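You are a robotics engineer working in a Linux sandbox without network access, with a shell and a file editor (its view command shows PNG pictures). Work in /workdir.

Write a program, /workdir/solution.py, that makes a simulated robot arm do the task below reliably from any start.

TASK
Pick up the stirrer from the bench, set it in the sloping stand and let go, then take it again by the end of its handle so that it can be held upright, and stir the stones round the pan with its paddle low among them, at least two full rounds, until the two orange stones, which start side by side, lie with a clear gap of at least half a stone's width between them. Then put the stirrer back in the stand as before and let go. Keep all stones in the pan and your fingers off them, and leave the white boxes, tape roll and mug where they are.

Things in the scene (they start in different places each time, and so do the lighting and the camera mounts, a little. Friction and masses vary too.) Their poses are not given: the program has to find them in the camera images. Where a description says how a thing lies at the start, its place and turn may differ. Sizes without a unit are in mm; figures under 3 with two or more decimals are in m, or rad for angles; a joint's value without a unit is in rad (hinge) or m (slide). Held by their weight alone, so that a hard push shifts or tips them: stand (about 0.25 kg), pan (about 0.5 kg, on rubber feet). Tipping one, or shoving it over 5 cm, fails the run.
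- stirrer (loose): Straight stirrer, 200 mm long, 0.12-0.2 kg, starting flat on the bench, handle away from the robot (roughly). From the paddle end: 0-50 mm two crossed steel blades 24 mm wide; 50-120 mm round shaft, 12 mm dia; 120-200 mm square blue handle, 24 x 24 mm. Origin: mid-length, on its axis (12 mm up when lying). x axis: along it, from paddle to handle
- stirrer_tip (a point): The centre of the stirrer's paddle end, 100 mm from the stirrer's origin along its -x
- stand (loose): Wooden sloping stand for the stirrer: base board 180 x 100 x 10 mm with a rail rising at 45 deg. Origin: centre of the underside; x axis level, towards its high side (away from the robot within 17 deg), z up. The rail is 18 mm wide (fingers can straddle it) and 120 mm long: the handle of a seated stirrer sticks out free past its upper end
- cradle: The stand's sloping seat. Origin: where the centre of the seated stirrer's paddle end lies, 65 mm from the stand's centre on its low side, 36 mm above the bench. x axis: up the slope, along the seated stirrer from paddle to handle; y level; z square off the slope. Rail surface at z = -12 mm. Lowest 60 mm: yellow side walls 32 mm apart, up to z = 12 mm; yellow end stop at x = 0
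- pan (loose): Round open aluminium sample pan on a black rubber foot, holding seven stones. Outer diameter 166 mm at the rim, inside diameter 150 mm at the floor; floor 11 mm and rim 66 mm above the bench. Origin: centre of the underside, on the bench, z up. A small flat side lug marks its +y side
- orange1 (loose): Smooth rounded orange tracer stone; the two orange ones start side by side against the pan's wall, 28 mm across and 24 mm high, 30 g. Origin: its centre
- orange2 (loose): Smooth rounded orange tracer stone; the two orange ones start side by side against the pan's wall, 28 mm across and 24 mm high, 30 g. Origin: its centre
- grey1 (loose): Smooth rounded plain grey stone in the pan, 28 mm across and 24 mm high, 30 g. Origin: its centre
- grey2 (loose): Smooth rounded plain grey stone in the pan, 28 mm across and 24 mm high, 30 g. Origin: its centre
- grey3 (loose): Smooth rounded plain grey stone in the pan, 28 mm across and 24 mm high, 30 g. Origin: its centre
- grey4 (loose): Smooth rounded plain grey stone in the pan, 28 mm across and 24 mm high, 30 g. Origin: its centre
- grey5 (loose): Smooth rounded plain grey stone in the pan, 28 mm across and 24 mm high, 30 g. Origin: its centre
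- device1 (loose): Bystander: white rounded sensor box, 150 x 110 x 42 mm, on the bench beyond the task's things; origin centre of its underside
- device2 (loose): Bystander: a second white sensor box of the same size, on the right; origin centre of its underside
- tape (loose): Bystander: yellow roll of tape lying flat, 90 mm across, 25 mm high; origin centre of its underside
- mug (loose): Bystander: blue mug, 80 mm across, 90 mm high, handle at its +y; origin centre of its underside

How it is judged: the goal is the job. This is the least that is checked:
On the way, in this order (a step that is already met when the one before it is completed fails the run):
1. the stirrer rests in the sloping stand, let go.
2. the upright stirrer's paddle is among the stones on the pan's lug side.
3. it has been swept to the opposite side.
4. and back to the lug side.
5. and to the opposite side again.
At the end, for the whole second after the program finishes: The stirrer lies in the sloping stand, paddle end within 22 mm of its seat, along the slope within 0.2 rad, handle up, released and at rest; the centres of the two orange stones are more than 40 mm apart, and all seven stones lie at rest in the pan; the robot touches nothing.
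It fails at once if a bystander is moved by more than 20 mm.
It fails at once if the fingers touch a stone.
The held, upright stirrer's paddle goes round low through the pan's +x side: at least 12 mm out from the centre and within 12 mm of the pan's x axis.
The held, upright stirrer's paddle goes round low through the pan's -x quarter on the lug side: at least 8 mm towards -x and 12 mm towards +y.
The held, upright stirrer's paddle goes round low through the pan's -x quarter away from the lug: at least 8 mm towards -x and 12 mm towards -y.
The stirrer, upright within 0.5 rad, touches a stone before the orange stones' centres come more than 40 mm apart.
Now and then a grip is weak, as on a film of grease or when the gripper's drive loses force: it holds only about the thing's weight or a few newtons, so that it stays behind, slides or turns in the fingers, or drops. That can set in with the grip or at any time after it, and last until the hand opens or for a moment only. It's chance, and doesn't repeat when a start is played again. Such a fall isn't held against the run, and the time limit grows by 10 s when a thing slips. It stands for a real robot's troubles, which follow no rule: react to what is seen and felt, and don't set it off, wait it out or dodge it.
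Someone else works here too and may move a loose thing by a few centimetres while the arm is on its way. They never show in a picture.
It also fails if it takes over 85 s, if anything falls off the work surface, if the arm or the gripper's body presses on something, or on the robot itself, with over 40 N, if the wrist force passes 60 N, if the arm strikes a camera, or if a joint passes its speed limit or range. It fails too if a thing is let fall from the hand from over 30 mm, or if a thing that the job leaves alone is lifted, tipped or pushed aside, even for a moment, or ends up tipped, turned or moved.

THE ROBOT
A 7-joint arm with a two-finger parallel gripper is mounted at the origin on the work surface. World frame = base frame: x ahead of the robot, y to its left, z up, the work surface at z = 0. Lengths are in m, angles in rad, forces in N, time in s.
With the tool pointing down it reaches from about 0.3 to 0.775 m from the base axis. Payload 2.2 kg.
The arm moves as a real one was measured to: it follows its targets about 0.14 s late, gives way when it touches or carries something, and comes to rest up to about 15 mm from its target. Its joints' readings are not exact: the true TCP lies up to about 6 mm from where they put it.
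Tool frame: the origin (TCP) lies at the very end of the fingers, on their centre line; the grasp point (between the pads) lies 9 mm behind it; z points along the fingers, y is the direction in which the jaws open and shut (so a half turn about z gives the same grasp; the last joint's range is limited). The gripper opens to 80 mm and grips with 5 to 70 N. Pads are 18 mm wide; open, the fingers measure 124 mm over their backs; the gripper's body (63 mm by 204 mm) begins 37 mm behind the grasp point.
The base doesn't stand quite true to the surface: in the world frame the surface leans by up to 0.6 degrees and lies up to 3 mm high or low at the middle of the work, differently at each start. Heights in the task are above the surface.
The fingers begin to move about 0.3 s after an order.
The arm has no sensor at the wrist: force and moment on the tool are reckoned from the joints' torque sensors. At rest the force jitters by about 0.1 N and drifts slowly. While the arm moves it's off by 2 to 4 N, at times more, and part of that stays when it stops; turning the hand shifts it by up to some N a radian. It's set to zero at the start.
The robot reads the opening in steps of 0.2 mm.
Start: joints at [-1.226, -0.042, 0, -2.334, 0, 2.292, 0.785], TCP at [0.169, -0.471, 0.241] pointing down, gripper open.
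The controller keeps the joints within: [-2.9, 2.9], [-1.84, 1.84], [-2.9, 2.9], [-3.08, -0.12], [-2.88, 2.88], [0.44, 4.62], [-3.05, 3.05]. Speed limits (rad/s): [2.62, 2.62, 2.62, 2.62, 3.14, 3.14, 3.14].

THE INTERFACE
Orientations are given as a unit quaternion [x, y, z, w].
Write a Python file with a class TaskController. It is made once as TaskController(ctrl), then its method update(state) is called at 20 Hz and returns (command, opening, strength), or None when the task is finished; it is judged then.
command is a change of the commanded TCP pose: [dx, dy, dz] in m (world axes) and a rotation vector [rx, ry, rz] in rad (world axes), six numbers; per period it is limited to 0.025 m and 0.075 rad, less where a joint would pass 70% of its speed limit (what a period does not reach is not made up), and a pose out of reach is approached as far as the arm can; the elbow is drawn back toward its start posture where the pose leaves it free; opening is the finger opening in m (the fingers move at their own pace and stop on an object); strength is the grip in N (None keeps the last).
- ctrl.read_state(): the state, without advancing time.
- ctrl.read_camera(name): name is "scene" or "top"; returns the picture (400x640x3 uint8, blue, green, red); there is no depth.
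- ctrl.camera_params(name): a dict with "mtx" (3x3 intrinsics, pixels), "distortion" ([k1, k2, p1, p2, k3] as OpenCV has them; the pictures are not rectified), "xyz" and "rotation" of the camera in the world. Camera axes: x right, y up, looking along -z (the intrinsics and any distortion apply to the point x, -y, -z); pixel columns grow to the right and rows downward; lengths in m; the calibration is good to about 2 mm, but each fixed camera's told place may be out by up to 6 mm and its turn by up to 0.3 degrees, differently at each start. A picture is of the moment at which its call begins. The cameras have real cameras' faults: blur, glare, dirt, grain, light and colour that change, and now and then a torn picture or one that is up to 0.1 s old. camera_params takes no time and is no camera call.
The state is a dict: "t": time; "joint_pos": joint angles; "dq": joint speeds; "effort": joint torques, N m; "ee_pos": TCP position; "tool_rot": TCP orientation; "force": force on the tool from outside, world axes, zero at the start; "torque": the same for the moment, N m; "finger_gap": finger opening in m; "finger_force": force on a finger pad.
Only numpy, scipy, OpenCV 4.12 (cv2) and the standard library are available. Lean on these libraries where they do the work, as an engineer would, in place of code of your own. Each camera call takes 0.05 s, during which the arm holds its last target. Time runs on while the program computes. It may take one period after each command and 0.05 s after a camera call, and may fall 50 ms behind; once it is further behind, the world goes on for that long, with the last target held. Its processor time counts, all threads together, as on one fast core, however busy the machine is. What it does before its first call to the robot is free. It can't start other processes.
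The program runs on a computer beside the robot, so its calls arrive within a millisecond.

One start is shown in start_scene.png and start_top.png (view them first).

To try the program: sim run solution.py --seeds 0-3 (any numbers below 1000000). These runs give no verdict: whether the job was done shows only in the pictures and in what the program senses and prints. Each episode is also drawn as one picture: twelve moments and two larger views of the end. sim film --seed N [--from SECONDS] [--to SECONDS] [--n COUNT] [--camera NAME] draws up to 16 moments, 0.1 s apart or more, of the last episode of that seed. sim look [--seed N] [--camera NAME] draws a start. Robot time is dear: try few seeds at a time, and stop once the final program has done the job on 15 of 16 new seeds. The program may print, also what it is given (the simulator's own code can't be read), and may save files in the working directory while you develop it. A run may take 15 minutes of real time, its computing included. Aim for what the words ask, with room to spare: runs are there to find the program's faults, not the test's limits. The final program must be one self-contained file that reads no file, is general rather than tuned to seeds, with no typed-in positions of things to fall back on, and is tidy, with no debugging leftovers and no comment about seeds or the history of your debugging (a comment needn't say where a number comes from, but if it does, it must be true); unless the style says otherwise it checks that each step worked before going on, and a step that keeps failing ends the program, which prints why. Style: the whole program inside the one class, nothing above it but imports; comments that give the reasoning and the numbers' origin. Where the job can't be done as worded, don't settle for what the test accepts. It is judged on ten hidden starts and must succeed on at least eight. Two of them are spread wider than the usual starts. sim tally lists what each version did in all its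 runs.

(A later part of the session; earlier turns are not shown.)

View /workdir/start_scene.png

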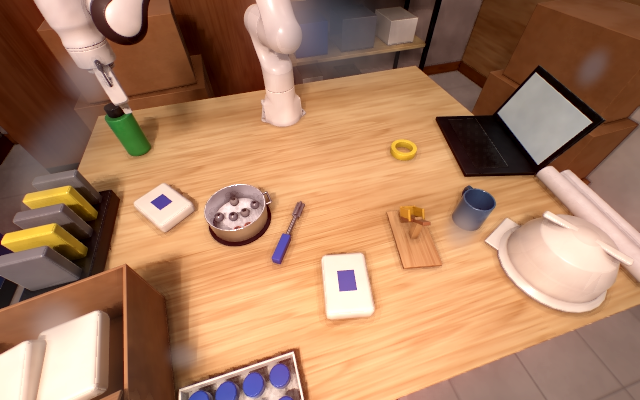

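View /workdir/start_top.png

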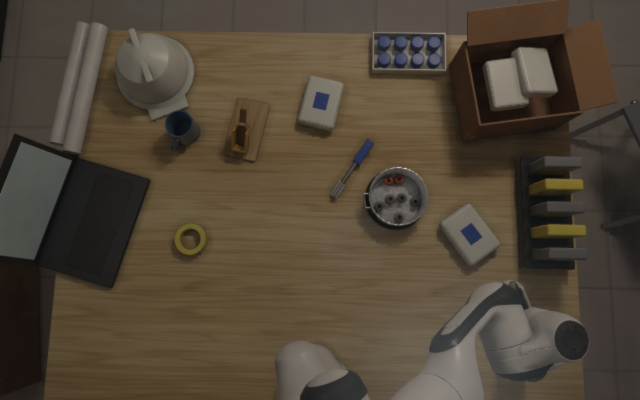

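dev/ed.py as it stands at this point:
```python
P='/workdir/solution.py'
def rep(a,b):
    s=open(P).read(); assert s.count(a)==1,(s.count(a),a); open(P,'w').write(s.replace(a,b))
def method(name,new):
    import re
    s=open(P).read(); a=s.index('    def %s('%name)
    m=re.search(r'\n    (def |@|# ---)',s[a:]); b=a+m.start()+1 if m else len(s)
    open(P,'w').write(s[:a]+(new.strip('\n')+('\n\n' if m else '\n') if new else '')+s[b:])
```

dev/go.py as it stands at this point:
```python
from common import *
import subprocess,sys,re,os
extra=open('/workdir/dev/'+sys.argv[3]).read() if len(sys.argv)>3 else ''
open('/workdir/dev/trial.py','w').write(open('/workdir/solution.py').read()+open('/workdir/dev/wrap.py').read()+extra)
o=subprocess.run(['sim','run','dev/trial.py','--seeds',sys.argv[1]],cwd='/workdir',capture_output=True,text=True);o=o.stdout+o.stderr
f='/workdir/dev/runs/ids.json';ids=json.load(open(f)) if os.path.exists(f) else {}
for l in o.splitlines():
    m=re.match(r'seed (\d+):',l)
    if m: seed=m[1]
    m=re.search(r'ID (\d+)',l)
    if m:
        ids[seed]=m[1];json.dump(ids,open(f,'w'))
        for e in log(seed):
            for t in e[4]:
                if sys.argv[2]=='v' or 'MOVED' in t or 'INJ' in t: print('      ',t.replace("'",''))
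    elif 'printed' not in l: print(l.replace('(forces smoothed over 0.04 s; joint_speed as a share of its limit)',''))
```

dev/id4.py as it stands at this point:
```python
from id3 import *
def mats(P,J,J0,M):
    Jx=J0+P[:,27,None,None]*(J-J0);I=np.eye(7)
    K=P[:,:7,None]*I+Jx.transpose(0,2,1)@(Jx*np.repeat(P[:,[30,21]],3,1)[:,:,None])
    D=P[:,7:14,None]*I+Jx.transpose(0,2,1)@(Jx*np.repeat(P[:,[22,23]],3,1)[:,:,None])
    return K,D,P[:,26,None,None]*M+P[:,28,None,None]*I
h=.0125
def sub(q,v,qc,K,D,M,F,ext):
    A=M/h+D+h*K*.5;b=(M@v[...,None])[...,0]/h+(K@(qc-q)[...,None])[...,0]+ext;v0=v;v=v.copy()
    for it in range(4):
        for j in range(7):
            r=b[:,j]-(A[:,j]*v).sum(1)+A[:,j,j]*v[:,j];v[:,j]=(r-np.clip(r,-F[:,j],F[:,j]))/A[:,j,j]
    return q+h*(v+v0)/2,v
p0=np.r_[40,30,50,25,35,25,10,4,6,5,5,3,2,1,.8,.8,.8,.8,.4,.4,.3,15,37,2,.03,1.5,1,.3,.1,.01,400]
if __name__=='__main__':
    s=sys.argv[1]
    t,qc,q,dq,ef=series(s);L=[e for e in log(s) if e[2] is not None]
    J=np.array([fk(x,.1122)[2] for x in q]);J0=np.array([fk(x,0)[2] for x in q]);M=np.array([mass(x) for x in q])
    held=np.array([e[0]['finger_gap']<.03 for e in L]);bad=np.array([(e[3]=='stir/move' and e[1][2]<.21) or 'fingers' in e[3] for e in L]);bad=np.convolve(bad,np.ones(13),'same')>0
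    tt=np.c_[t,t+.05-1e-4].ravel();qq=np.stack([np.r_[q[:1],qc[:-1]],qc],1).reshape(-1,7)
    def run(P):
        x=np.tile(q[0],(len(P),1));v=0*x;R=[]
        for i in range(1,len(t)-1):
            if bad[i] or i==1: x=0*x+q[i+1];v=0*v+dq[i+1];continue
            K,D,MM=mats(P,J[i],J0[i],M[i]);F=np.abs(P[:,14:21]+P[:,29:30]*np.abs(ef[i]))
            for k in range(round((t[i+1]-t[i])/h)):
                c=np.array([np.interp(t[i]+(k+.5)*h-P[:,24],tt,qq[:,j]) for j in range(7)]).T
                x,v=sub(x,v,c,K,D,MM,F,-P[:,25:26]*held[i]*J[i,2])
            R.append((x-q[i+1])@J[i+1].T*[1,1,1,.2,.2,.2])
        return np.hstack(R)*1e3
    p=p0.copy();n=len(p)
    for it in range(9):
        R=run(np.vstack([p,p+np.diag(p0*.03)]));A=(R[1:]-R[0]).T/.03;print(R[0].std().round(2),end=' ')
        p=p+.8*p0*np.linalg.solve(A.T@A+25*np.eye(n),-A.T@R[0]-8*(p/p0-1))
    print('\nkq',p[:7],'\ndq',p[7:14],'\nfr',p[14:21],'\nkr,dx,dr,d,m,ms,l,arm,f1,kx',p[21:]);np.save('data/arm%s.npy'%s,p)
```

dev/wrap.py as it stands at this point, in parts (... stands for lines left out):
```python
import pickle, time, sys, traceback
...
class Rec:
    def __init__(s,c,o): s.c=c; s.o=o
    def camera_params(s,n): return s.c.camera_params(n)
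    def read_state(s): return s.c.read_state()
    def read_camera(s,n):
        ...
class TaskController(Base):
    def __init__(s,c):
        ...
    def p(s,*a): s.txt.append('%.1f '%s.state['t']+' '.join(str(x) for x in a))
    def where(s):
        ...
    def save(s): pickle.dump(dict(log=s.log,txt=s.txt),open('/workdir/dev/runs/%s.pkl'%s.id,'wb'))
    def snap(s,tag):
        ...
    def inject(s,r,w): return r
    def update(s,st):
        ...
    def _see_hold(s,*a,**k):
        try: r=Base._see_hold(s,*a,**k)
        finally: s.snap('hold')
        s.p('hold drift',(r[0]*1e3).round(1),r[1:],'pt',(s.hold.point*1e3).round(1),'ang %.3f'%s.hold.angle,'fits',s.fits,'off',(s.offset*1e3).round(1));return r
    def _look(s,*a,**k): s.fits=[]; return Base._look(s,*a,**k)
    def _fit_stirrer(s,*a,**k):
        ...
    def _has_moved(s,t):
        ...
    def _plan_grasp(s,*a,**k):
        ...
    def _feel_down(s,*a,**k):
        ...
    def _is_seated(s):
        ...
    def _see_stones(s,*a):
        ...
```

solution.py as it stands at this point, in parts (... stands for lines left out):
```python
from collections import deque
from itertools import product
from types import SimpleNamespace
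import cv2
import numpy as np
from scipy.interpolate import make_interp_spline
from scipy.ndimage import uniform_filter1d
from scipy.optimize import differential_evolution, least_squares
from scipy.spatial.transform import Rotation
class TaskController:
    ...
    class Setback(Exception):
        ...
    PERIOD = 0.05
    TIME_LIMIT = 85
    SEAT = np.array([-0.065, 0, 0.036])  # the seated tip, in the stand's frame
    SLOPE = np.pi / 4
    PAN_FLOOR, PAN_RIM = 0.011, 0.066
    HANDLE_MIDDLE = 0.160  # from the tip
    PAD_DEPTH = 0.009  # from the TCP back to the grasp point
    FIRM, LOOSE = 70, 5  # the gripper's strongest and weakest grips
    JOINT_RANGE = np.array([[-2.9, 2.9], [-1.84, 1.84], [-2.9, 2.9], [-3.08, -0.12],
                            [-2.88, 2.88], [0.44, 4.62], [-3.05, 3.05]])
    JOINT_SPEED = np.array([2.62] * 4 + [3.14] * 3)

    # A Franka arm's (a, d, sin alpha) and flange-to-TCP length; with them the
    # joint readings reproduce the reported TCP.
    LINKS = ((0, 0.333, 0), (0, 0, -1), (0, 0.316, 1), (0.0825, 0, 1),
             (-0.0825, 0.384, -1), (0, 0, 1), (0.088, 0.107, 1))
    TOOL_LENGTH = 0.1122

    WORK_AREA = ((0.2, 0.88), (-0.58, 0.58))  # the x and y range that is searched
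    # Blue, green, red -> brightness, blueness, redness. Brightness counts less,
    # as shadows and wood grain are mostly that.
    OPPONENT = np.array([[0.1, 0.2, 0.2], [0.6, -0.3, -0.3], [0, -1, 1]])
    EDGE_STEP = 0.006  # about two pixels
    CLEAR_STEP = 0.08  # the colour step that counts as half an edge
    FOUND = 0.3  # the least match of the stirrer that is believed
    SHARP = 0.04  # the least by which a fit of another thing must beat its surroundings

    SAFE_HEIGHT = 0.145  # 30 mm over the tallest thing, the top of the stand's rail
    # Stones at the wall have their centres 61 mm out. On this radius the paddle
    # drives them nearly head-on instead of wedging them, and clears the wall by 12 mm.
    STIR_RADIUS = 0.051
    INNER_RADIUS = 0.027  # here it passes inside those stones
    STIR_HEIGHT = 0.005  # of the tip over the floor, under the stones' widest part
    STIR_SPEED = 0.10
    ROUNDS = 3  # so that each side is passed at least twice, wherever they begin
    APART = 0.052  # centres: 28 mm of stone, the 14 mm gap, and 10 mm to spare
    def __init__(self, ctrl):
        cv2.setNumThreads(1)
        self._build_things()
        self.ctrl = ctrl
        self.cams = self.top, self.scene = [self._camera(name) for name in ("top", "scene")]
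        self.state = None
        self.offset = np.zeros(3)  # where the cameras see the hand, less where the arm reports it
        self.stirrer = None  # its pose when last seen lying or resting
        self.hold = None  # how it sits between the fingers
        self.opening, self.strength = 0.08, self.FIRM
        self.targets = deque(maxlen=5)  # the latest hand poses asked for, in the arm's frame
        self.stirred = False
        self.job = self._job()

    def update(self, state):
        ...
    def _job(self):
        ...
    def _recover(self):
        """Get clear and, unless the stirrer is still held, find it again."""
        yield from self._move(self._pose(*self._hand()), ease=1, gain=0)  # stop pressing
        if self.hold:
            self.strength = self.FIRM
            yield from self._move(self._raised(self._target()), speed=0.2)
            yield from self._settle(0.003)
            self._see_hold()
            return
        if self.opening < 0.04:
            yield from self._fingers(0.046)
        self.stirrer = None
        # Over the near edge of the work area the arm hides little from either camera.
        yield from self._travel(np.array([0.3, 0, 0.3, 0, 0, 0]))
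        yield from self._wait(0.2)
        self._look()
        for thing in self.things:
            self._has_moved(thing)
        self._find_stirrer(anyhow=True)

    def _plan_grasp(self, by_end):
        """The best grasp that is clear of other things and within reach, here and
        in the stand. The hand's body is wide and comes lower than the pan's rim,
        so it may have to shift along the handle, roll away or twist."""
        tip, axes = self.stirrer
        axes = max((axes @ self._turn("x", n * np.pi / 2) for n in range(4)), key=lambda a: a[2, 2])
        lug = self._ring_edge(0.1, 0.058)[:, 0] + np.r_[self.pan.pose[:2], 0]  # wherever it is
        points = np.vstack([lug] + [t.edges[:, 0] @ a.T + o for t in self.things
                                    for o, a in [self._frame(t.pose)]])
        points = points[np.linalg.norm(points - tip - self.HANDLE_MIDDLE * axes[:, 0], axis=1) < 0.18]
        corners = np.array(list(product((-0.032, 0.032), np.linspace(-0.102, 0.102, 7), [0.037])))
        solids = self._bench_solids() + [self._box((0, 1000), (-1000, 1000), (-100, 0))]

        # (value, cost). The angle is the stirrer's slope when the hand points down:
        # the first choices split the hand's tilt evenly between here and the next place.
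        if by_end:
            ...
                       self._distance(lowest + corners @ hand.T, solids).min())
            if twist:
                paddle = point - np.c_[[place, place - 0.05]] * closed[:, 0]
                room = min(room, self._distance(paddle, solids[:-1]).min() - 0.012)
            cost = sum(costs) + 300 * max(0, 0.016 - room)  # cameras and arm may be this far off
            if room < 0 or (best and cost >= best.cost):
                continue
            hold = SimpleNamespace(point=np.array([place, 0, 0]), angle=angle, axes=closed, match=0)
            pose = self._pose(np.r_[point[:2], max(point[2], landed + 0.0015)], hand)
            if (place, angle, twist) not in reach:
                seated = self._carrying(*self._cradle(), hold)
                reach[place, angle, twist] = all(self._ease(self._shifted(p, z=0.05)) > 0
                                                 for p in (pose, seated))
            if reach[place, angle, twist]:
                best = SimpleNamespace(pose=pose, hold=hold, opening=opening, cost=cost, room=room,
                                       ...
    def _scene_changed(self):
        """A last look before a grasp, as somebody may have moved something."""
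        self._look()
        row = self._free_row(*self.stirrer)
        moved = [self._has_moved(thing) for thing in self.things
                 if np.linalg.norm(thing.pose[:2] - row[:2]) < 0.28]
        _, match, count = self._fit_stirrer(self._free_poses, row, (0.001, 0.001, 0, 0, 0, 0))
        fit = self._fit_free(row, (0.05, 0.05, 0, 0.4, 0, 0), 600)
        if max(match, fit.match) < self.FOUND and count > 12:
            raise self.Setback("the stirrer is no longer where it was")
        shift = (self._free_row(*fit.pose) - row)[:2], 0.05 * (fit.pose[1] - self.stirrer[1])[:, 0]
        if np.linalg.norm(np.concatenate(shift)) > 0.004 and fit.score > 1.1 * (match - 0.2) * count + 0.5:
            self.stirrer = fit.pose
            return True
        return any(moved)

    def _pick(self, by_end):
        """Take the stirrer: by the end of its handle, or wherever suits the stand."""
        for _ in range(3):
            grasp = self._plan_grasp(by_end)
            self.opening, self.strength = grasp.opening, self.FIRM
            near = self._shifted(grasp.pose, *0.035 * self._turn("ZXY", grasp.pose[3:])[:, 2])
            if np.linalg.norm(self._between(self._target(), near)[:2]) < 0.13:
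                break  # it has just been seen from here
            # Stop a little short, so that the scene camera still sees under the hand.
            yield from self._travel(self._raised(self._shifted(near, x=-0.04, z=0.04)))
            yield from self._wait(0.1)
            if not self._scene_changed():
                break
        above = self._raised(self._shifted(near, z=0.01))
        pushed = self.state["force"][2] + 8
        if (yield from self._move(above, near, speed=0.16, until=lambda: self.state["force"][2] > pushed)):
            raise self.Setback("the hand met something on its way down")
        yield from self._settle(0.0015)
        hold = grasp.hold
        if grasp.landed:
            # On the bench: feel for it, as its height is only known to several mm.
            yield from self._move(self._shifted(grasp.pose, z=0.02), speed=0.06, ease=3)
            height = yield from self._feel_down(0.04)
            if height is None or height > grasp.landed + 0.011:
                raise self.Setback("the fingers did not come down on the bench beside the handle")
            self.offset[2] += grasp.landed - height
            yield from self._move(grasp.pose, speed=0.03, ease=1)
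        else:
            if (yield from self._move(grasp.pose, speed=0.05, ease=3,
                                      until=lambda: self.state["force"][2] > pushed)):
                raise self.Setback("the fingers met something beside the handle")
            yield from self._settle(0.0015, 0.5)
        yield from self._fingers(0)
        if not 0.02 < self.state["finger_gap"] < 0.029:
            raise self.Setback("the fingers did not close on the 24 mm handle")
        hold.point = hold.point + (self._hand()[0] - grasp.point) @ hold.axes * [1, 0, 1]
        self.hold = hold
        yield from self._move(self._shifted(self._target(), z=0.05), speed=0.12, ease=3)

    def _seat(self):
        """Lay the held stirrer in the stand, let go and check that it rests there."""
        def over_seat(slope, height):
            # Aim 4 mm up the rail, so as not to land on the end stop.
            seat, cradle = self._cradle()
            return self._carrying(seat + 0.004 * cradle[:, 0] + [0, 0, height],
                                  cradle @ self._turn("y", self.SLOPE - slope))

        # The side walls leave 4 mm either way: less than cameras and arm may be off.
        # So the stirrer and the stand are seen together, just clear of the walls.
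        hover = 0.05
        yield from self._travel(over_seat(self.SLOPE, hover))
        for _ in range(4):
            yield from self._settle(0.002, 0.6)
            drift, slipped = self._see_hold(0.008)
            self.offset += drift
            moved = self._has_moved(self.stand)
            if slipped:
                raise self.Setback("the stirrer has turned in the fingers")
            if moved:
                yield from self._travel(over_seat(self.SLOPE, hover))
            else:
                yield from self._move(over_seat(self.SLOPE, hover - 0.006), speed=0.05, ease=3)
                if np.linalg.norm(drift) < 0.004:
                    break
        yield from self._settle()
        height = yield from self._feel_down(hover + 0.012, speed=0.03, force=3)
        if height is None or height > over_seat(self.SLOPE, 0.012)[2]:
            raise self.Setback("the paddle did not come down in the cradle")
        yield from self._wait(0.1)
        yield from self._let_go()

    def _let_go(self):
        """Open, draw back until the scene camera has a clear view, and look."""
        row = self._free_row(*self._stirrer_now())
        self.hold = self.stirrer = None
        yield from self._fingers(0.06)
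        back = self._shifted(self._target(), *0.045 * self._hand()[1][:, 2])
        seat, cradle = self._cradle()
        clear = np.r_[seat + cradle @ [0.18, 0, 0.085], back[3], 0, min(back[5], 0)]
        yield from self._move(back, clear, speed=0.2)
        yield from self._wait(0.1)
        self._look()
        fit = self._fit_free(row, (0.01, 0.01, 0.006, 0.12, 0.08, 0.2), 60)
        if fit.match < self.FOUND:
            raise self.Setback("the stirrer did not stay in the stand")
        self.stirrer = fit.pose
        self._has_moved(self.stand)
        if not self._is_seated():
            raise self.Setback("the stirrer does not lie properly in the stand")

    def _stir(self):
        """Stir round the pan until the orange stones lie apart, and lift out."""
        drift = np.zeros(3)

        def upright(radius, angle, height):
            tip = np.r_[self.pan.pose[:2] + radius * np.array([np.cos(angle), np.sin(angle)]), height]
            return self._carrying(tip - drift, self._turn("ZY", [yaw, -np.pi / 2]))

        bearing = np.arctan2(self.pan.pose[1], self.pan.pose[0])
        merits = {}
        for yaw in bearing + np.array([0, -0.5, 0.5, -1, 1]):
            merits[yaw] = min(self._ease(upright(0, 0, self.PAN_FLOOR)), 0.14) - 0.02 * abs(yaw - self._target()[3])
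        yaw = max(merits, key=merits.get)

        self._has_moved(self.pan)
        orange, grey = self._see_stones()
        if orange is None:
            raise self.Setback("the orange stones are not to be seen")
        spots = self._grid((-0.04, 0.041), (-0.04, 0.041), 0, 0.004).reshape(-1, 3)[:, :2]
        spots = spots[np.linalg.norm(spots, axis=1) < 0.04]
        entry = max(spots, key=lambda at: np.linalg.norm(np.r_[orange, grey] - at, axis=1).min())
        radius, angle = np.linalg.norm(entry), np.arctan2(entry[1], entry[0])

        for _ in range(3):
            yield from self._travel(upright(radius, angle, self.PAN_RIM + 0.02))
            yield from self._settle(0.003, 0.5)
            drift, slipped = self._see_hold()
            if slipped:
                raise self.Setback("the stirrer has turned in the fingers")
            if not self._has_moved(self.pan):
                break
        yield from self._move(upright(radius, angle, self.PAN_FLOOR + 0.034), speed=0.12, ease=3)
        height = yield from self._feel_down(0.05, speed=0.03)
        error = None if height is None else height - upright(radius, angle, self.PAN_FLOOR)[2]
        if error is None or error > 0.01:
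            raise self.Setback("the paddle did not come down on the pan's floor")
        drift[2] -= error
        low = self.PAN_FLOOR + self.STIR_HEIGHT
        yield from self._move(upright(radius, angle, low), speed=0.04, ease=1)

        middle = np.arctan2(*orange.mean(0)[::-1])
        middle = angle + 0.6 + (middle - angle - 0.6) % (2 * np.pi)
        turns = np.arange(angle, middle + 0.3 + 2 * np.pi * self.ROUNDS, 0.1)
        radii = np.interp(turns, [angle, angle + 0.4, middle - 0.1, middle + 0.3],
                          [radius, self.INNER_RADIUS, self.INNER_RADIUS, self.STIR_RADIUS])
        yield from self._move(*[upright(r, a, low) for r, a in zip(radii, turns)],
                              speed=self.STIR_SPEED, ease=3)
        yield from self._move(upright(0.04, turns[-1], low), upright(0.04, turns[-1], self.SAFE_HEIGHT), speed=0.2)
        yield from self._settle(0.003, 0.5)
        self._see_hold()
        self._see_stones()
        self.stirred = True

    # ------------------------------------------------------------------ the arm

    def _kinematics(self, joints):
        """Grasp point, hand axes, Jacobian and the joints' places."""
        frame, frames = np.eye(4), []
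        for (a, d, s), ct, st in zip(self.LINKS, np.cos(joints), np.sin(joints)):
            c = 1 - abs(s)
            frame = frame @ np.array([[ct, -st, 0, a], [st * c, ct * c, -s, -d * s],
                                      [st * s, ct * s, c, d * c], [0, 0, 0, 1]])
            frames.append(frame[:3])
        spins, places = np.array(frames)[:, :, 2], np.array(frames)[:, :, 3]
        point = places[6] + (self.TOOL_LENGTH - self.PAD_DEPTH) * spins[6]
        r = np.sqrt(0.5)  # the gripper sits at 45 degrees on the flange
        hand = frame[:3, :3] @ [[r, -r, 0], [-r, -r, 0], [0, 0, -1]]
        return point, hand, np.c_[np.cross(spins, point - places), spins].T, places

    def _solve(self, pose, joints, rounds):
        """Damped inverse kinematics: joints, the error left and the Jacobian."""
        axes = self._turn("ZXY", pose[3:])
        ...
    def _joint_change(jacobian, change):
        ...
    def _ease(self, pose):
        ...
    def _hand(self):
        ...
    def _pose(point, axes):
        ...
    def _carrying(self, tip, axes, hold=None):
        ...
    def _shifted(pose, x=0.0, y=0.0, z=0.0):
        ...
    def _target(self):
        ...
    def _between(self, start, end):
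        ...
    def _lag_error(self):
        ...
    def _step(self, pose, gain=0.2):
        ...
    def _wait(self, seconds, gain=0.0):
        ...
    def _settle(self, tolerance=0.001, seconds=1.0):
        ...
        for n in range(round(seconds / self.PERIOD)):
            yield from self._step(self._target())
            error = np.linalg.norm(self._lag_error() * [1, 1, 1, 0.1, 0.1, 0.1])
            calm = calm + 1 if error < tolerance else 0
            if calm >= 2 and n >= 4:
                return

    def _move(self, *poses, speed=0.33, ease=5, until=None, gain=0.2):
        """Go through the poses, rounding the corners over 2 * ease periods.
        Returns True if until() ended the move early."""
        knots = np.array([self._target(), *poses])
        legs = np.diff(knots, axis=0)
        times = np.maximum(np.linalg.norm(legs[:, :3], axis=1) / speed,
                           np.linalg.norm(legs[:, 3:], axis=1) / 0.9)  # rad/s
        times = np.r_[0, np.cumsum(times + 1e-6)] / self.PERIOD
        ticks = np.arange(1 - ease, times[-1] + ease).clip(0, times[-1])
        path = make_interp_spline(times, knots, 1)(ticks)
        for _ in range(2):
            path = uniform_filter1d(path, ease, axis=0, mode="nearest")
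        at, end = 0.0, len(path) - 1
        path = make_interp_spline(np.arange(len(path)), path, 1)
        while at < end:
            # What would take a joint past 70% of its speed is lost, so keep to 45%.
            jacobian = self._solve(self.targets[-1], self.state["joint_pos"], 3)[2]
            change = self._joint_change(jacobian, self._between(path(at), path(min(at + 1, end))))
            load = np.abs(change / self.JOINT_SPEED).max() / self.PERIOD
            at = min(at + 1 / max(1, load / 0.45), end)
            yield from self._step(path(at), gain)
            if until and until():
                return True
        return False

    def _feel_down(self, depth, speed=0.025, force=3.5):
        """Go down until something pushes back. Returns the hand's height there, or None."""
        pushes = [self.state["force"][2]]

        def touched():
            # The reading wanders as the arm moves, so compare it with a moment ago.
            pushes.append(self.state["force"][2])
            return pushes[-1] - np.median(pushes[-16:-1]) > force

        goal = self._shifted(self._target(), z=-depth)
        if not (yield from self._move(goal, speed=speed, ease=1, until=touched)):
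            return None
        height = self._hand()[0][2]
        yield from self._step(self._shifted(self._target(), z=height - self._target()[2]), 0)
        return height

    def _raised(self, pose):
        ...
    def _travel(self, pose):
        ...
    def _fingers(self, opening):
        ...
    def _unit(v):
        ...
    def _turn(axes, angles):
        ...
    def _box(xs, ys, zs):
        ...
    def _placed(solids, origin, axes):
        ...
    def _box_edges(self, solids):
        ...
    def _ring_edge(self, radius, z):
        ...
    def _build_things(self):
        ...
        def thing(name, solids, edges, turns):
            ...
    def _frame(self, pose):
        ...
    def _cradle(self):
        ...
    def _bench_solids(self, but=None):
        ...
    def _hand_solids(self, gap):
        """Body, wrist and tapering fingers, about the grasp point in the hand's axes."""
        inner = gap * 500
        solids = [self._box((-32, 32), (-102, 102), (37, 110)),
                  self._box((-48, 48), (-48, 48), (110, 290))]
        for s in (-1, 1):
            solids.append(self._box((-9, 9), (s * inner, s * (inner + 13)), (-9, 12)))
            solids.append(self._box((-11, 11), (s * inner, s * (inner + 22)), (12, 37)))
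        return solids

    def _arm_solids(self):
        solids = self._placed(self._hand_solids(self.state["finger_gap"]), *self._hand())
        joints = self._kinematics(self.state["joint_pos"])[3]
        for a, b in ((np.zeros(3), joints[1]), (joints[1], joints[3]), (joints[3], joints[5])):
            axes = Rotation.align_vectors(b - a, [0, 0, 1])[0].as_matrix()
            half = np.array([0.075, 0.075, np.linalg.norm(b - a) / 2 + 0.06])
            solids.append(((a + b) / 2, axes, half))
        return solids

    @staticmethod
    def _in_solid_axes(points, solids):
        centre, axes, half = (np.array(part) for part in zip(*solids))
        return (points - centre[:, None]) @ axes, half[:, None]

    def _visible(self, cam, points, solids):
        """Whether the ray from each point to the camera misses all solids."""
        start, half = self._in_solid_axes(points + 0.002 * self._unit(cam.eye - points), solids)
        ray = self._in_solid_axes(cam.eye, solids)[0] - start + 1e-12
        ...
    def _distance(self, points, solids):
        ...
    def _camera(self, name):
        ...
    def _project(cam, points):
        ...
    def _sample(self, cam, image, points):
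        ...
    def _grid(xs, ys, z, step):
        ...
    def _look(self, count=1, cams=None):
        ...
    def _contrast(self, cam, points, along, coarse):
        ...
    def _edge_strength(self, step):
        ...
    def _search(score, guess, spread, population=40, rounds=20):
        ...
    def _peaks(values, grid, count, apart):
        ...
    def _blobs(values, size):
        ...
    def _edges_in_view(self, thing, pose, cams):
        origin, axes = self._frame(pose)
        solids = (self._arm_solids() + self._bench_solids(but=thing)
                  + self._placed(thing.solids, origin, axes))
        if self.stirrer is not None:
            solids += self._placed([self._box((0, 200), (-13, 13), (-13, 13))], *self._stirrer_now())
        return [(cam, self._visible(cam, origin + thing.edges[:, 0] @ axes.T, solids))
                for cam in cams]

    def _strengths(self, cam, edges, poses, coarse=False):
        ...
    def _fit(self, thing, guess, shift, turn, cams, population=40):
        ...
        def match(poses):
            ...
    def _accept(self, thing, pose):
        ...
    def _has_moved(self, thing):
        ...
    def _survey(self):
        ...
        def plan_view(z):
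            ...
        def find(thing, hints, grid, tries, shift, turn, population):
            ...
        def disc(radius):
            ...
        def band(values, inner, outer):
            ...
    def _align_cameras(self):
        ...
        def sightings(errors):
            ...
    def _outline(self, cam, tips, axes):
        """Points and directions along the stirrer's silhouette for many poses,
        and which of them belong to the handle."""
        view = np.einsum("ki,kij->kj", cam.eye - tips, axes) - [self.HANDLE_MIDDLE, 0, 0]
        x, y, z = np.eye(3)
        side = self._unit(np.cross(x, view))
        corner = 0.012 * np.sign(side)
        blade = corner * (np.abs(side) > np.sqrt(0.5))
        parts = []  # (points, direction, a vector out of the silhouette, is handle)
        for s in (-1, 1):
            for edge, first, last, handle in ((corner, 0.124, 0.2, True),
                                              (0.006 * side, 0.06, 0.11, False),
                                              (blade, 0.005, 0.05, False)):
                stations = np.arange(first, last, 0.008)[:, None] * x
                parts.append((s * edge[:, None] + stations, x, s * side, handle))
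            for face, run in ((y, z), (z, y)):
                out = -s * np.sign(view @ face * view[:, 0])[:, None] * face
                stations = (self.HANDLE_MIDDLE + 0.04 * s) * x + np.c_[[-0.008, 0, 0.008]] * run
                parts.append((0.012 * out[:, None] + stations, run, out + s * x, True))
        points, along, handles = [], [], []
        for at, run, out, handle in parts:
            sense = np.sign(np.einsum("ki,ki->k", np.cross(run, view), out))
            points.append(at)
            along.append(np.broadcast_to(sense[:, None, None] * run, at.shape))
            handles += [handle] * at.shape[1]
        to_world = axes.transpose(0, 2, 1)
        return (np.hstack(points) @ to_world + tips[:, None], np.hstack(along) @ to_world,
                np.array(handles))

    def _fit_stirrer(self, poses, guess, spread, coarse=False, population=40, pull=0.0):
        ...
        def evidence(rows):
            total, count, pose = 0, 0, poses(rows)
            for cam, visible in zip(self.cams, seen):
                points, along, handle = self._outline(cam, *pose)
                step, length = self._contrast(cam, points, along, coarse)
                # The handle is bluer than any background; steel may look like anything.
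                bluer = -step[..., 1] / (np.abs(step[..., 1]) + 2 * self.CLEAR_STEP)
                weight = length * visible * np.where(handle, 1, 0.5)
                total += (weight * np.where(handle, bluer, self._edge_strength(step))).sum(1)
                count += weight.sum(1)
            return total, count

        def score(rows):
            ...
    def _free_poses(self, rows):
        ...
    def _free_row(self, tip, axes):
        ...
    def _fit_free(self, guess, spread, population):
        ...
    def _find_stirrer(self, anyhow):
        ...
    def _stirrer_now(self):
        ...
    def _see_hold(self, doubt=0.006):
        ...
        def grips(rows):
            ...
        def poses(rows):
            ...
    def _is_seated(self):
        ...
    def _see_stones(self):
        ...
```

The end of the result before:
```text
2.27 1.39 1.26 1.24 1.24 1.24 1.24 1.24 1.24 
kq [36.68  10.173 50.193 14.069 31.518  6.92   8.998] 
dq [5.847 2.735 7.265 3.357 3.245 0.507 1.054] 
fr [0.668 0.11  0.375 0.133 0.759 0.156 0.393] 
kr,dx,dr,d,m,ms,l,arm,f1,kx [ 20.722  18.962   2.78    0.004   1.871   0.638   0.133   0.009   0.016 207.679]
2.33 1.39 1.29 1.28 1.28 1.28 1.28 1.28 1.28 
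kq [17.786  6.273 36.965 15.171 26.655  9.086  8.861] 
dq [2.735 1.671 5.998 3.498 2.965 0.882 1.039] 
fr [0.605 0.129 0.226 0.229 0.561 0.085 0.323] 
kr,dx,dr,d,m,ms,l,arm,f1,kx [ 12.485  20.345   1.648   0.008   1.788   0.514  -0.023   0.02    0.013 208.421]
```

```bash
cd /workdir/dev; cat > tune.py <<'E'
from id4 import *
KQ=np.array([27,9,43,15,29,8,9.]);KX=np.repeat([208,16.],3);FR=np.array([.64,.65,.32,.48,.66,.15,.36])
def prep(s):
    L=[e for e in log(s) if e[2] is not None];o=[]
    for st,tg,r,w,_,S in L:
        H=Rot.from_euler('ZXY',tg[3:]).as_matrix();p=tg[:3]-.009*H[:,2];R=Rot.from_matrix(H*[1,-1,-1]);q=st['joint_pos']+.17*st['dq']
        for k in range(4):
            P,A,J=fk(q,.1122);q=q+np.linalg.pinv(J)@np.r_[p-P,(R*Rot.from_matrix(A).inv()).as_rotvec()]
        o.append((q,J,fk(q,0)[2],mass(q),st['effort'],st['finger_gap']<.03,w,st['t']))
    return o
DATA=[(prep(s),np.load('data/arm%s.npy'%a),f) for s,a,f in(('0','1',1.2),('1','0',.8))]
def run(C,verbose=False):
    cost=0
    for o,p,fs in DATA:
        n=len(C);P=np.tile(p,(n,1));x=np.tile(o[0][0],(n,1));v=0*x;I=np.zeros((n,6));E={}
        ff,v0,a,kp,ki,p0_,ka,leak=C.T[:,:,None];prev=np.zeros(7)
        for i in range(5,len(o)-1):
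            q,J,J0,M,ef,held,w,t=o[i];Jp=np.linalg.pinv(J)
            due=np.mean([o[i-k][0] for k in(2,3,4,5)],0);ex=(due-x)@J.T;e=ex@Jp.T
            st=J@(q-o[i-1][0]);pace=np.linalg.norm(st*[1,1,1,.3,.3,.3])/.05
            d=Jp@st/.05;want=d+v@(np.eye(7)-Jp@J)+a*e
            Ki=np.linalg.inv(np.diag(KQ)+J0.T@(KX[:,None]*J0))
            I=I*(1-leak*pace)+ki/(1+(pace/p0_)**2)*np.clip(ex,-np.repeat([.01,.03],3),np.repeat([.01,.03],3))
            qc=q+(ff*FR*np.tanh(want/v0)+1.7*held*J[2])@Ki+kp*e+I@Jp.T
            K,D,MM=mats(P,J,J0,M);F=fs*np.abs(P[:,14:21]+P[:,29:30]*np.abs(ef))
            for k in range(4):
                x,v=sub(x,v,qc if k or i==5 else last,K,D,MM,F,-P[:,25:26]*held*J[2]*fs)
            last=qc;er=np.linalg.norm(ex*[1,1,1,.15,.15,.15],axis=1)*1e3
            key='settle' if 'settle' in w else 'feel' if 'feel' in w else 'stir' if w=='stir/move' else 'rest' if pace<.06 else 'fast'
            E.setdefault(key,[]).append(er)
        E={k:np.sqrt(np.mean(np.square(v),0)) for k,v in E.items()}
        if verbose: print(E)
        cost=cost+E['settle']+1.5*E['feel']+.7*E['stir']+.5*E['rest']+.1*E['fast']
    return cost
rng=np.random.default_rng(0);m=np.log([.8,.02,4,.2,.06,.1,1,.1]);sd=np.ones(8)*.7
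for it in range(10):
    X=m+sd*rng.normal(size=(120,8));c=run(np.exp(X));el=X[np.argsort(c)[:18]];m=el.mean(0);sd=el.std(0)*1.1;print(np.nanmin(c).round(2),np.exp(m))
run(np.array([np.exp(m),[0,1,0,0,.2,.12,0,0],[0,1,0,0,0,.12,0,0],[.8,.02,4,.4,.06,.1,0,0],[0,1,0,1,.1,.12,0,0]]),True)
E
OMP_NUM_THREADS=1 python3 tune.py
```

```text
12.71 [0.982 0.019 4.538 0.469 0.057 0.079 0.849 0.11 ]
10.51 [1.128 0.016 4.999 1.564 0.044 0.08  0.7   0.139]
9.98 [1.104 0.013 4.544 2.279 0.047 0.081 0.76  0.123]
9.87 [1.077 0.012 9.067 2.251 0.041 0.086 1.225 0.172]
9.54 [ 1.048  0.011 11.332  2.388  0.038  0.102  1.59   0.163]
9.54 [ 1.03   0.01  12.157  2.385  0.035  0.094  1.518  0.138]
9.46 [ 1.031  0.009 13.131  2.427  0.031  0.135  2.441  0.176]
9.42 [ 1.022  0.008 13.837  2.47   0.031  0.114  3.416  0.157]
9.43 [ 1.012  0.009 14.14   2.496  0.03   0.093  5.882  0.251]
9.42 [ 1.009  0.008 14.429  2.501  0.028  0.066  7.493  0.206]
{'fast': array([ 3.713, 14.089, 14.522,  8.479,  8.168]), 'rest': array([1.611, 6.521, 8.702, 3.791, 3.556]), 'settle': array([1.445, 6.249, 7.144, 3.381, 3.119]), 'feel': array([0.76 , 3.074, 6.529, 1.897, 2.238]), 'stir': array([ 1.961, 10.563, 11.107,  5.034,  6.241])}
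{'fast': array([ 3.002,  9.791, 11.547,  6.54 ,  6.082]), 'rest': array([1.477, 4.088, 5.573, 2.582, 2.797]), 'settle': array([1.473, 4.732, 4.444, 2.245, 2.326]), 'feel': array([0.602, 2.66 , 5.109, 1.287, 1.818]), 'stir': array([1.261, 6.756, 7.544, 2.436, 4.216])}
```

```bash
cd /workdir/dev; python3 - <<'E'
from ed import *
rep('''    TOOL_LENGTH = 0.1122
''','''    TOOL_LENGTH = 0.1122
    # The arm behaves as springs in the joints and at the flange that pull against
    # dry friction in the joints. These values were fitted to recorded moves.
    JOINT_SPRING = np.array([27, 9, 43, 15, 29, 8, 9])
    FLANGE_SPRING = np.repeat([208, 16], 3)
    JOINT_FRICTION = np.array([0.64, 0.65, 0.32, 0.48, 0.66, 0.15, 0.36])
''')
rep('''    FIRM, LOOSE''','''    WEIGHT = 1.6  # of a stirrer of middling mass
    FIRM, LOOSE''')
rep('''        self.stirred = False
        self.job''','''        self.lead = np.zeros(6)  # by how much the commanded pose is ahead of the last of them
        self.steady_lead = np.zeros(6)  # the share of that which comes from summing errors
        self.rounds = 0  # full rounds stirred with a sound grip
        self.stirred = False
        self.job''')
rep('''        spins, places = np.array(frames)[:, :, 2], np.array(frames)[:, :, 3]''','''        frames = np.array(frames)
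        spins, places = frames[:, :, 2], frames[:, :, 3]''')
rep("spins].T, places","spins].T, frames");rep("the joints' places.","the links' frames.")
method('_arm_solids','''
    def _arm_solids(self):
        """The hand, and rough boxes round the column, upper arm, forearm and wrist."""
        solids = self._placed(self._hand_solids(self.state["finger_gap"]), *self._hand())
        frames = self._kinematics(self.state["joint_pos"])[3]
        for link, *extents in ((0, (-70, 70), (-120, 120), (-333, 70)),
                               (2, (-60, 140), (-100, 100), (-330, 60)),
                               (4, (-55, 55), (-55, 55), (-390, -160)),
                               (4, (-38, 38), (30, 120), (-200, 45)),
                               (5, (-45, 90), (-45, 45), (-45, 45))):
            solids += self._placed([self._box(*extents)], frames[link, :, 3], frames[link, :, :3])
        return solids
''')
rep("self._box((-48, 48), (-48, 48), (110, 290))","self._box((-44, 44), (-44, 44), (110, 290))")
rep("self._box((-32, 32), (-102, 102), (37, 110)),","self._box((-32, 32), (-102, 102), (37, 110)),")
method('_step','''
    def _step(self, pose, steer=True):
        """One period. Left alone the arm sticks up to 15 mm off its target, so the
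        command leads the target by enough to overcome friction and load. With
        steer off, errors are not fought, and the hand yields to what it touches."""
        pose = self._shifted(pose, *-self.offset)
        advance = self._between(self.targets[-1], pose)
        limit = np.repeat([0.012, 0.04], 3)  # so that a blocked hand presses gently
        error = np.clip(self._lag_error(), -limit, limit) * steer
        self.targets.append(pose)

        _, hand, jacobian, _ = self._kinematics(self.state["joint_pos"] + 0.15 * self.state["dq"])
        flange = jacobian.copy()
        flange[:3] += np.cross(jacobian[3:].T, (self.TOOL_LENGTH - self.PAD_DEPTH) * hand[:, 2]).T
        stiffness = np.diag(self.JOINT_SPRING) + flange.T * self.FLANGE_SPRING @ flange
        # The joint speeds wanted: the move, closing the error, and the elbow's own drift.
        wanted = self.state["dq"] + self._joint_change(
            jacobian, advance / self.PERIOD + 6 * error - jacobian @ self.state["dq"])
        torque = 0.9 * self.JOINT_FRICTION * np.tanh(wanted / 0.02)
        torque += self.WEIGHT * jacobian[2] * (self.hold is not None)
        # The faster the arm goes, the more of the error is only misjudged lag.
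        pace = np.linalg.norm(advance * [1, 1, 1, 0.3, 0.3, 0.3]) / self.PERIOD
        self.steady_lead += 0.05 * error / (1 + (pace / 0.07) ** 2)
        lead = jacobian @ np.linalg.solve(stiffness, torque) + error + self.steady_lead

        # What exceeds the limits of a period would be lost, so keep it for the next.
        command = advance + lead - self.lead
        joint_load = np.abs(self._joint_change(jacobian, command) / self.JOINT_SPEED).max()
        command /= max(1, np.linalg.norm(command[:3]) / 0.024, np.linalg.norm(command[3:]) / 0.072,
                       joint_load / (0.6 * self.PERIOD))
        self.lead += command - advance
        command[:3] -= np.cross(command[3:], self.PAD_DEPTH * hand[:, 2])  # grasp point to TCP

        force = np.linalg.norm(self.state["force"])
        yield command, self.opening, self.strength
        if np.linalg.norm(self.state["force"]) > max(22, force + 1):  # 40 N is the limit
            raise self.Setback("the hand ran into something")
        if self.hold and self.state["finger_gap"] < 0.008:  # thinner than any part of it
            self.hold = self.stirrer = None
            raise self.Setback("the stirrer slipped out of the fingers")
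''')
method('_wait','''
    def _wait(self, seconds):
        for _ in range(round(seconds / self.PERIOD)):
            yield from self._step(self._target(), steer=False)

    def _halt(self, pose):
        """Drop what is left of a move, and stay at the pose."""
        yield from self._step(pose, steer=False)
        self.targets.extend([self.targets[-1]] * self.targets.maxlen)
''')
method('_settle','''
    def _settle(self, tolerance=0.001, seconds=0.7):
        """Wait until the hand is at its target and still, as a picture may be 0.1 s old."""
        calm = 0
        for _ in range(round(seconds / self.PERIOD)):
            yield from self._step(self._target())
            error = self._between(self._pose(*self._hand()), self._target())
            calm = calm + 1 if np.linalg.norm(error * [1, 1, 1, 0.1, 0.1, 0.1]) < tolerance else 0
            if calm == 2:
                return
''')
rep("speed=0.33, ease=5, until=None, gain=0.2):","speed=0.36, ease=5, until=None):")
rep("self._step(path(at), gain)","self._step(path(at))")
rep("        ticks = np.arange(1 - ease","        if times[-1] < 0.01:\n            return False\n        ticks = np.arange(1 - ease")
rep("yield from self._step(self._shifted(self._target(), z=height - self._target()[2]), 0)","yield from self._halt(self._shifted(self._target(), z=height - self._target()[2]))")
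rep("yield from self._move(self._pose(*self._hand()), ease=1, gain=0)  # stop pressing","yield from self._halt(self._pose(*self._hand()))")
rep('''                parts.append((0.012 * out[:, None] + stations, run, out + s * x, True))
''','''                parts.append((0.012 * out[:, None] + stations, run, out + s * x, True))
                blade_ends = np.c_[[0, 0, 0.05]] * x + np.c_[[0.005, 0.01, 0.009]] * s * run
                parts.append((np.broadcast_to(blade_ends, (len(tips), 3, 3)), run, out - x, False))
''')
rep('''                bluer = -step[..., 1] / (np.abs(step[..., 1]) + 2 * self.CLEAR_STEP)
''','''                bluer = self._edge_strength(step / 2) * np.tanh(-step[..., 1] / self.CLEAR_STEP)
''')
method('_see_hold','''
    def _see_hold(self, calibrate):
        """Look at the held stirrer, and note in self.hold if it has slipped. Returns
        how far from its reported place the hand is seen; with calibrate, that is
        taken into self.offset."""
        self._look()
        point, hand = self._hand()
        hold = self.hold

        def grips(rows):
            # A hand that is off now was as far off when it closed on the stirrer.
            return hold.point + (calibrate * rows[:, :3] @ hold.axes + rows[:, 3:6]) * [1, 0, 1]

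        def poses(rows):
            """Rows are the hand's shift, the shift of the grip, and the swing about it."""
            axes = hand @ self._turn("y", -hold.angle - rows[:, 6:])
            return point + rows[:, :3] - np.einsum("kij,kj->ki", axes, grips(rows)), axes

        row, match, count = self._fit_stirrer(poses, np.zeros(7), [0.009] * 3 + [0, 0, 0, 0.05], pull=1.5)
        if match < max(0.9 * hold.match, 0.55) or abs(row[6]) > 0.02:
            # It may have slid outwards, or swung about the pads as far as hanging down.
            axes = self._stirrer_now()[1]
            swing = np.arctan2(axes[2, 2], axes[2, 0]) / 2
            far = self._fit_stirrer(poses, [0, 0, 0, 0.01, 0, 0, swing],
                                    [0, 0, 0, 0.04, 0, 0.01, abs(swing) + 0.7], True, 700)[0]
            far, far_match, far_count = self._fit_stirrer(
                poses, far, [0.004] * 3 + [0.008, 0, 0.005, 0.1], pull=0.3)
            if (far_match - 0.2) * far_count > 1.1 * (match - 0.2) * count + 1:
                row, match, count = far, far_match, far_count
                if count >= self.IN_VIEW and (abs(row[6]) > 0.08 or abs(row[3]) > 0.008):
                    hold.slips += 1
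        if count < self.IN_VIEW:
            return np.zeros(3)
        if match < self.FOUND:
            raise self.Setback("the stirrer is not seen in the hand")
        hold.point, hold.angle, hold.match = grips(row[None])[0], hold.angle + row[6], match
        self.offset += calibrate * row[:3]
        return row[:3]
''')
rep("    SHARP = 0.04","    IN_VIEW = 12  # the least of its outline that must show, of about 40 points per camera\n    SHARP = 0.04")
rep("self.FOUND and count > 12","self.FOUND and count > self.IN_VIEW")
rep("axes=closed, match=0)","axes=closed,\n                                   match=0, slips=0)")
rep('''key=lambda a: a[2, 2])
''','''key=lambda a: a[2, 2])
        roll = np.arctan2(axes[2, 1], axes[2, 2])
        if abs(roll) < 0.3:  # too little to tell from level in the pictures
            axes = axes @ self._turn("x", -roll)
''')
rep('''        self.hold = hold
        yield from self._move(self._shifted(self._target(), z=0.05), speed=0.12, ease=3)
''','''        self.hold = hold

        # Lift it a little and tilt it into the scene camera's view. If it has not
        # come along properly, it can still be put back the way it came.
        start = self._target()
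        lifted = self._shifted(start, z=0.03)
        tip, axes = self._stirrer_now()
        slope = np.arcsin(axes[2, 0])
        tilt = np.clip(start[5] + 0.35, 0, 1.3 - slope)
        shown = self._carrying(tip + [0, 0, 0.03], axes @ self._turn("y", -tilt))
        if not by_end:
            shown[:2] = start[:2]  # straight up, as there may be things close by
        yield from self._move(lifted, shown, speed=0.14, ease=4)
        yield from self._settle(0.003)
        self._see_hold(calibrate=False)
        if hold.slips or self._grip_is_weak():
            yield from self._move(lifted, start, speed=0.1, ease=4, until=self._pushed_up())
            self.hold = None
            raise self.Setback("the grip did not hold the stirrer")

    def _grip_is_weak(self):
        return self.state["finger_force"] < self.strength / 3

    def _pushed_up(self):
        """A test for a firm push from below, beyond the 4 N that moving can feign."""
        limit = self.state["force"][2] + 8
        return lambda: self.state["force"][2] > limit
''')
rep('''        pushed = self.state["force"][2] + 8
''','')
rep('''speed=0.16, until=lambda: self.state["force"][2] > pushed)):''','''speed=0.16, until=self._pushed_up())):''')
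rep('''ease=3,
                                      until=lambda: self.state["force"][2] > pushed)):''','''ease=3, until=self._pushed_up())):''')
method('_seat','''
    def _over_seat(self, slope, height):
        """The hand pose that holds the stirrer at a slope, `height` above where its
        paddle would rest in the corner between rail and end stop."""
        seat, cradle = self._cradle()
        axes = cradle @ self._turn("y", self.SLOPE - slope)
        corner = seat + cradle @ [0.003, 0, -0.012]  # 3 mm short, so as not to land on the stop
        tip = corner + cradle @ self._turn("y", slope - self.SLOPE) @ [0, 0, 0.012]
        return self._carrying(tip + [0, 0, height], axes)

    def _seat(self):
        """Lay the held stirrer in the stand, let go and check that it rests there."""
        hold, upright, hover = self.hold, np.pi / 2, 0.046
        carried = upright if hold.slips or hold.angle > 0.52 else self.SLOPE
        yield from self._travel(self._raised(self._over_seat(carried, hover)))
        yield from self._settle(0.003)
        self._see_hold(calibrate=True)
        self._has_moved(self.stand)

        # A stirrer that keeps swinging in the fingers, or has swung further than the
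        # arm can make up for, is stood in the cradle first and then leant over.
        slips = hold.slips
        lean = slips > 1 or not self._ease(self._over_seat(self.SLOPE, hover), -0.7)
        slope = upright if lean else self.SLOPE

        # The side walls leave 4 mm either way: less than cameras and arm may be off.
        # So the stirrer and the stand are seen together, just clear of the walls.
        for _ in range(3):
            if (yield from self._move(self._over_seat(slope, hover), speed=0.2, until=self._pushed_up())):
                raise self.Setback("the stirrer met the stand too early")
            yield from self._settle(0.0015)
            drift = self._see_hold(calibrate=True)
            if hold.slips > slips and not lean:
                raise self.Setback("the stirrer has slipped in the fingers")
            if not self._has_moved(self.stand) and np.linalg.norm(drift) < 0.005:
                break
        yield from self._move(self._over_seat(slope, hover - 0.005), speed=0.05, ease=2)
        yield from self._settle()
        height = yield from self._feel_down(hover + 0.005, speed=0.03, force=3)
        if height is not None and height > self._over_seat(slope, 0.014)[2]:
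            raise self.Setback("the paddle did not come down in the cradle")
        if height is None:  # a weak grip gives way before the touch is felt
            self._see_hold(calibrate=False)
        else:
            self._look()
        self._has_moved(self.stand)
        if np.linalg.norm(self._stirrer_now()[0] - self._cradle()[0]) > 0.022:
            raise self.Setback("the paddle did not come down in the cradle")
        if lean:
            self.strength = self.LOOSE  # the pads become a hinge
            arc = np.array([self._over_seat(s, 0.002) for s in np.linspace(upright, self.SLOPE, 6)])
            arc[:, 5] = np.minimum(arc[:, 5], max(arc[0, 5], 0))
            yield from self._move(*arc, speed=0.1, until=self._pushed_up())
            yield from self._settle()
        yield from self._let_go()
''')
method('_let_go','''
    def _let_go(self):
        """Open, draw back until both cameras see the handle, and look."""
        self.opening = 0.06
        yield from self._wait(0.25)  # the stirrer weighs on the arm until the fingers respond
        self.hold = self.stirrer = None
        yield from self._wait(0.25)
        if self.state["finger_gap"] < 0.03:
            yield from self._fingers(self.opening)
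        back = self._shifted(self._target(), *0.04 * self._hand()[1][:, 2])
        seat, cradle = self._cradle()
        clear = np.r_[seat + cradle @ [0.18, 0, 0.075], back[3], 0, -0.45]
        yield from self._move(back, clear, speed=0.2, ease=4)
        yield from self._wait(0.15)
        self._look()
        self.stirrer = self._cradle()
        self._has_moved(self.stand)
        row, match, _ = self._fit_stirrer(self._free_poses, self._free_row(*self._cradle()),
                                          (0.02, 0.02, 0.02, 0.3, 0.2, 0.8), population=300, pull=3)
        if match < 1.3 * self.FOUND:
            raise self.Setback("the stirrer is not seen in the stand")
        self.stirrer = tuple(part[0] for part in self._free_poses(row[None]))
        if not self._is_seated():
            raise self.Setback("the stirrer does not lie properly in the stand")
''')
method('_stir','''
    def _stir(self):
        """Stir until enough rounds are done and the orange stones are seen apart."""
        while True:
            self._has_moved(self.pan)
            orange, grey = self._see_stones()
            if orange is None:
                yield from self._travel(self._raised(np.r_[self.LOOKOUT[:3], self._target()[3:]]))
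                yield from self._settle(0.003)
                self._look(3)
                self._has_moved(self.pan)
                orange, grey = self._see_stones()
            if orange is None:
                raise self.Setback("the orange stones are not to be seen")
            self.stirred = self.rounds >= self.ROUNDS and np.linalg.norm(np.subtract(*orange)) > self.APART
            if self.stirred:
                return
            yield from self._stir_rounds(orange, grey)
            yield from self._travel(self._raised(self._over_seat(np.pi / 2, 0)))
            yield from self._settle(0.003)
            self._look()

    def _stir_rounds(self, orange, grey):
        """Put the paddle in, go out between the orange stones, drive one of them
        ahead round the wall so that grey stones come between them, and lift out."""
        hold, drift = self.hold, np.zeros(3)

        def upright(radius, angle, height):
            tip = np.r_[self.pan.pose[:2] + radius * np.array([np.cos(angle), np.sin(angle)]), height]
            return self._carrying(tip - drift, self._turn("ZY", [yaw, -np.pi / 2]))

        # The hand may face any way. Keep the wrist well bent, and let the scene camera
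        # see from the side any swing of the stirrer about the pads.
        sight = np.arctan2(*(self.scene.eye[:2] - self.pan.pose[:2])[::-1])
        merits = {}
        for yaw in np.linspace(-0.9, 0.9, 7):
            ease = self._ease(upright(0, 0, self.PAN_FLOOR))
            merits[yaw] = 10 * min(ease, 0.14) + 0.5 * min(abs(np.sin(yaw - sight)), 0.6) - 0.05 * abs(yaw)
        yaw = max(merits, key=merits.get)

        spots = self._grid((-0.04, 0.041), (-0.04, 0.041), 0, 0.004).reshape(-1, 3)[:, :2]
        spots = spots[np.linalg.norm(spots, axis=1) < 0.04]
        entry = max(spots, key=lambda at: np.linalg.norm(np.r_[orange, grey] - at, axis=1).min())
        radius, angle = np.linalg.norm(entry), np.arctan2(entry[1], entry[0])

        yield from self._travel(upright(radius, angle, self.PAN_RIM + 0.02))
        for _ in range(3):
            yield from self._settle(0.002)
            slips = hold.slips
            drift = self._see_hold(calibrate=False)
            if hold.slips > 1 or self._grip_is_weak():
                raise self.Setback("the grip is too weak for stirring")
            if not self._has_moved(self.pan) and hold.slips == slips:
                break
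            yield from self._move(upright(radius, angle, self.PAN_RIM + 0.02))
        yield from self._move(upright(radius, angle, self.PAN_FLOOR + 0.032), speed=0.12, ease=3)
        height = yield from self._feel_down(0.043, speed=0.03)
        if height is None:
            raise self.Setback("the pan's floor was not felt")
        error = height - upright(radius, angle, self.PAN_FLOOR)[2]
        if error > 0.011:
            raise self.Setback("the paddle came down on a stone")
        drift[2] -= error
        low = self.PAN_FLOOR + self.STIR_HEIGHT
        yield from self._move(upright(radius, angle, low), speed=0.04, ease=1)
        yield from self._experiment(upright, radius, angle, orange)
''')
rep("    # Stones at the wall have","    LOOKOUT = np.array([0.3, 0, 0.3, 0, 0, 0])  # a hand pose from which the arm hides little\n    # Stones at the wall have")
w=open('wrap.py').read().replace("(r[0]*1e3).round(1),r[1:],'pt'","(r*1e3).round(1),'slips',s.hold.slips,'pt'");open('wrap.py','w').write(w)
E
cat > ex1.py <<'E'
    def _experiment(s,up,radius,angle,orange):
        F=s.PAN_FLOOR
        middle = np.arctan2(*orange.mean(0)[::-1]);middle = angle + (middle - angle +np.pi) % (2 * np.pi)-np.pi
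        yield from s._move(up(.025,middle-.1,F+.005),up(.036,middle,F+.005),up(.046,middle+.2,F+.005),up(.051,middle+.6,F+.005),speed=.05,ease=2)
        a=middle+.6;r0=.051
        for r,h,v in ((.051,.005,.1),(.051,.005,.1),(.057,.005,.1),(.057,.005,.17),(.051,.005,.17),(.051,.011,.1),(.045,.005,.1),(.04,.005,.1),(.036,.005,.1)):
            T=a+np.arange(.1,6.3,.1);rr=np.interp(T,[a,a+.6],[r0,r]);fs=[]
            p0=s.pan.pose.copy()
            yield from s._move(*[up(x,t,F+h) for x,t in zip(rr,T)],speed=v,ease=3,until=lambda:fs.append(np.r_[s.state['force'],s._lag_error()[:3]]))
            yield from s._settle(.002);s._see_hold(False);s._accept(s.pan,s._fit(s.pan,s.pan.pose,.015,0,s.cams)[0]);s.snap('stones')
            fs=np.array(fs);f=np.linalg.norm(fs[:,:2]-fs[:,:2].mean(0),axis=1)
            s.p('EXP',r,h,v,'F %.1f %.1f'%(f.mean(),f.max()),'err',(fs[:,3:].std(0)*1e3).round(1),'pan',((s.pan.pose-p0)*1e3).round(1));a=T[-1];r0=r
        raise RuntimeError('experiment over')
E
python3 go.py 2-3 v ex1.py | cut -c1-190
```

```text
seed 2: ran (12.32 s, 1.48 s of it while the program computed)
  peaks : {'wrist_N': 5.37, 'joint_speed': 0.52}; upsets: ['stirrer was moved 19 mm at 2.9 s']
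       0.3 seated False [-76.2 137.1  42.2] [-0.057  0.784 -0.139] [0.67/84, 0.62/84, 0.34/84, 0.24/55]
       0.3 grasp [ 0.58  -0.113  0.022 -0.385 -0.28   0.25 ] 0.168 ang 0.25 0.06 cost 1.8 [0.67/84, 0.62/84, 0.34/84, 0.24/55]
       3.6 grasp [ 0.58  -0.115  0.022 -0.389 -0.28   0.25 ] 0.152 ang 0.25 0.06 cost 2.1 [0.47/32, 0.44/84, 0.64/35]
       6.8 felt 0.0225 None
       9.1 hold drift [-0.5 -0.1  1.5] slips 0 pt [152.3   0.    9.2] ang 0.248 fits [0.59/25] off [ 0.  0. -2.]
       10.9 hold drift [-1.9  1.2 -0.6] slips 0 pt [150.2   0.    8.8] ang 0.254 fits [0.57/32] off [-1.9  1.2 -2.6]
       10.9 END
       11.0 orange ([[-56.0, -10.0], [-46.0, -34.0]], 26)
    Traceback (most recent call last):
      File "/workdir/dev/trial.py", line 1190, in update
        try: r=Base.update(s,st)
               ~~~~~~~~~~~^^^^^^
      File "/workdir/dev/trial.py", line 94, in update
        return next(self.job, None)
      File "/workdir/dev/trial.py", line 119, in _job
        yield from self._seat()
      File "/workdir/dev/trial.py", line 312, in _seat
        lean = slips > 1 or not self._ease(self._over_seat(self.SLOPE, hover), -0.7)
                                ~~~~~~~~~~^^^^^^^^^^^^^^^^^^^^^^^^^^^^^^^^^^^^^^^^^^
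    TypeError: TaskController._ease() takes 2 positional arguments but 3 were given
    
    END 11.0 11.0 orange ([[-56.0, -10.0], [-46.0, -34.0]], 26)
seed 3: ran (12.82 s, 1.62 s of it while the program computed)
  peaks : {'wrist_N': 6.5, 'joint_speed': 0.44}; upsets: ['stirrer was moved 25 mm at 2.9 s']
       0.3 seated False [-131.7 -200.8   97.7] [0.006 0.785 0.015] [0.63/84, 0.55/84, 0.27/89, 0.24/55]
       0.3 grasp [0.513 0.096 0.012 0.066 0.    0.25 ] 0.136 ang 0.25 0.06 cost 0.0 [0.63/84, 0.55/84, 0.27/89, 0.24/55]
       3.9 grasp [0.5   0.118 0.012 0.061 0.    0.25 ] 0.136 ang 0.25 0.06 cost 0.0 [0.02/41, 0.34/84, 0.54/39]
       7.1 felt 0.0105 None
       9.5 hold drift [ 0.5 -3.8 -3.1] slips 0 pt [136.   0.  -1.] ang 0.262 fits [0.52/27, 0.38/73, 0.51/29] off [0.  0.  0.5]
       11.3 hold drift [ 3.1 -1.2 -3.3] slips 0 pt [139.    0.   -4.4] ang 0.288 fits [0.62/40, 0.47/79, 0.61/41] off [ 3.1 -1.2 -2.9]
       11.3 END
       11.5 orange ([[-18.0, -52.0], [-40.0, -40.0]], 25)
    Traceback (most recent call last):
      File "/workdir/dev/trial.py", line 1190, in update
        try: r=Base.update(s,st)
               ~~~~~~~~~~~^^^^^^
      File "/workdir/dev/trial.py", line 94, in update
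        return next(self.job, None)
      File "/workdir/dev/trial.py", line 119, in _job
        yield from self._seat()
      File "/workdir/dev/trial.py", line 312, in _seat
        lean = slips > 1 or not self._ease(self._over_seat(self.SLOPE, hover), -0.7)
                                ~~~~~~~~~~^^^^^^^^^^^^^^^^^^^^^^^^^^^^^^^^^^^^^^^^^^
    TypeError: TaskController._ease() takes 2 positional arguments but 3 were given
    
    END 11.5 11.5 orange ([[-18.0, -52.0], [-40.0, -40.0]], 25)
seed 2 drawn, picture: /workdir/pics/film_29_2.png
seed 3 drawn, picture: /workdir/pics/film_29_3.png
2 run
```

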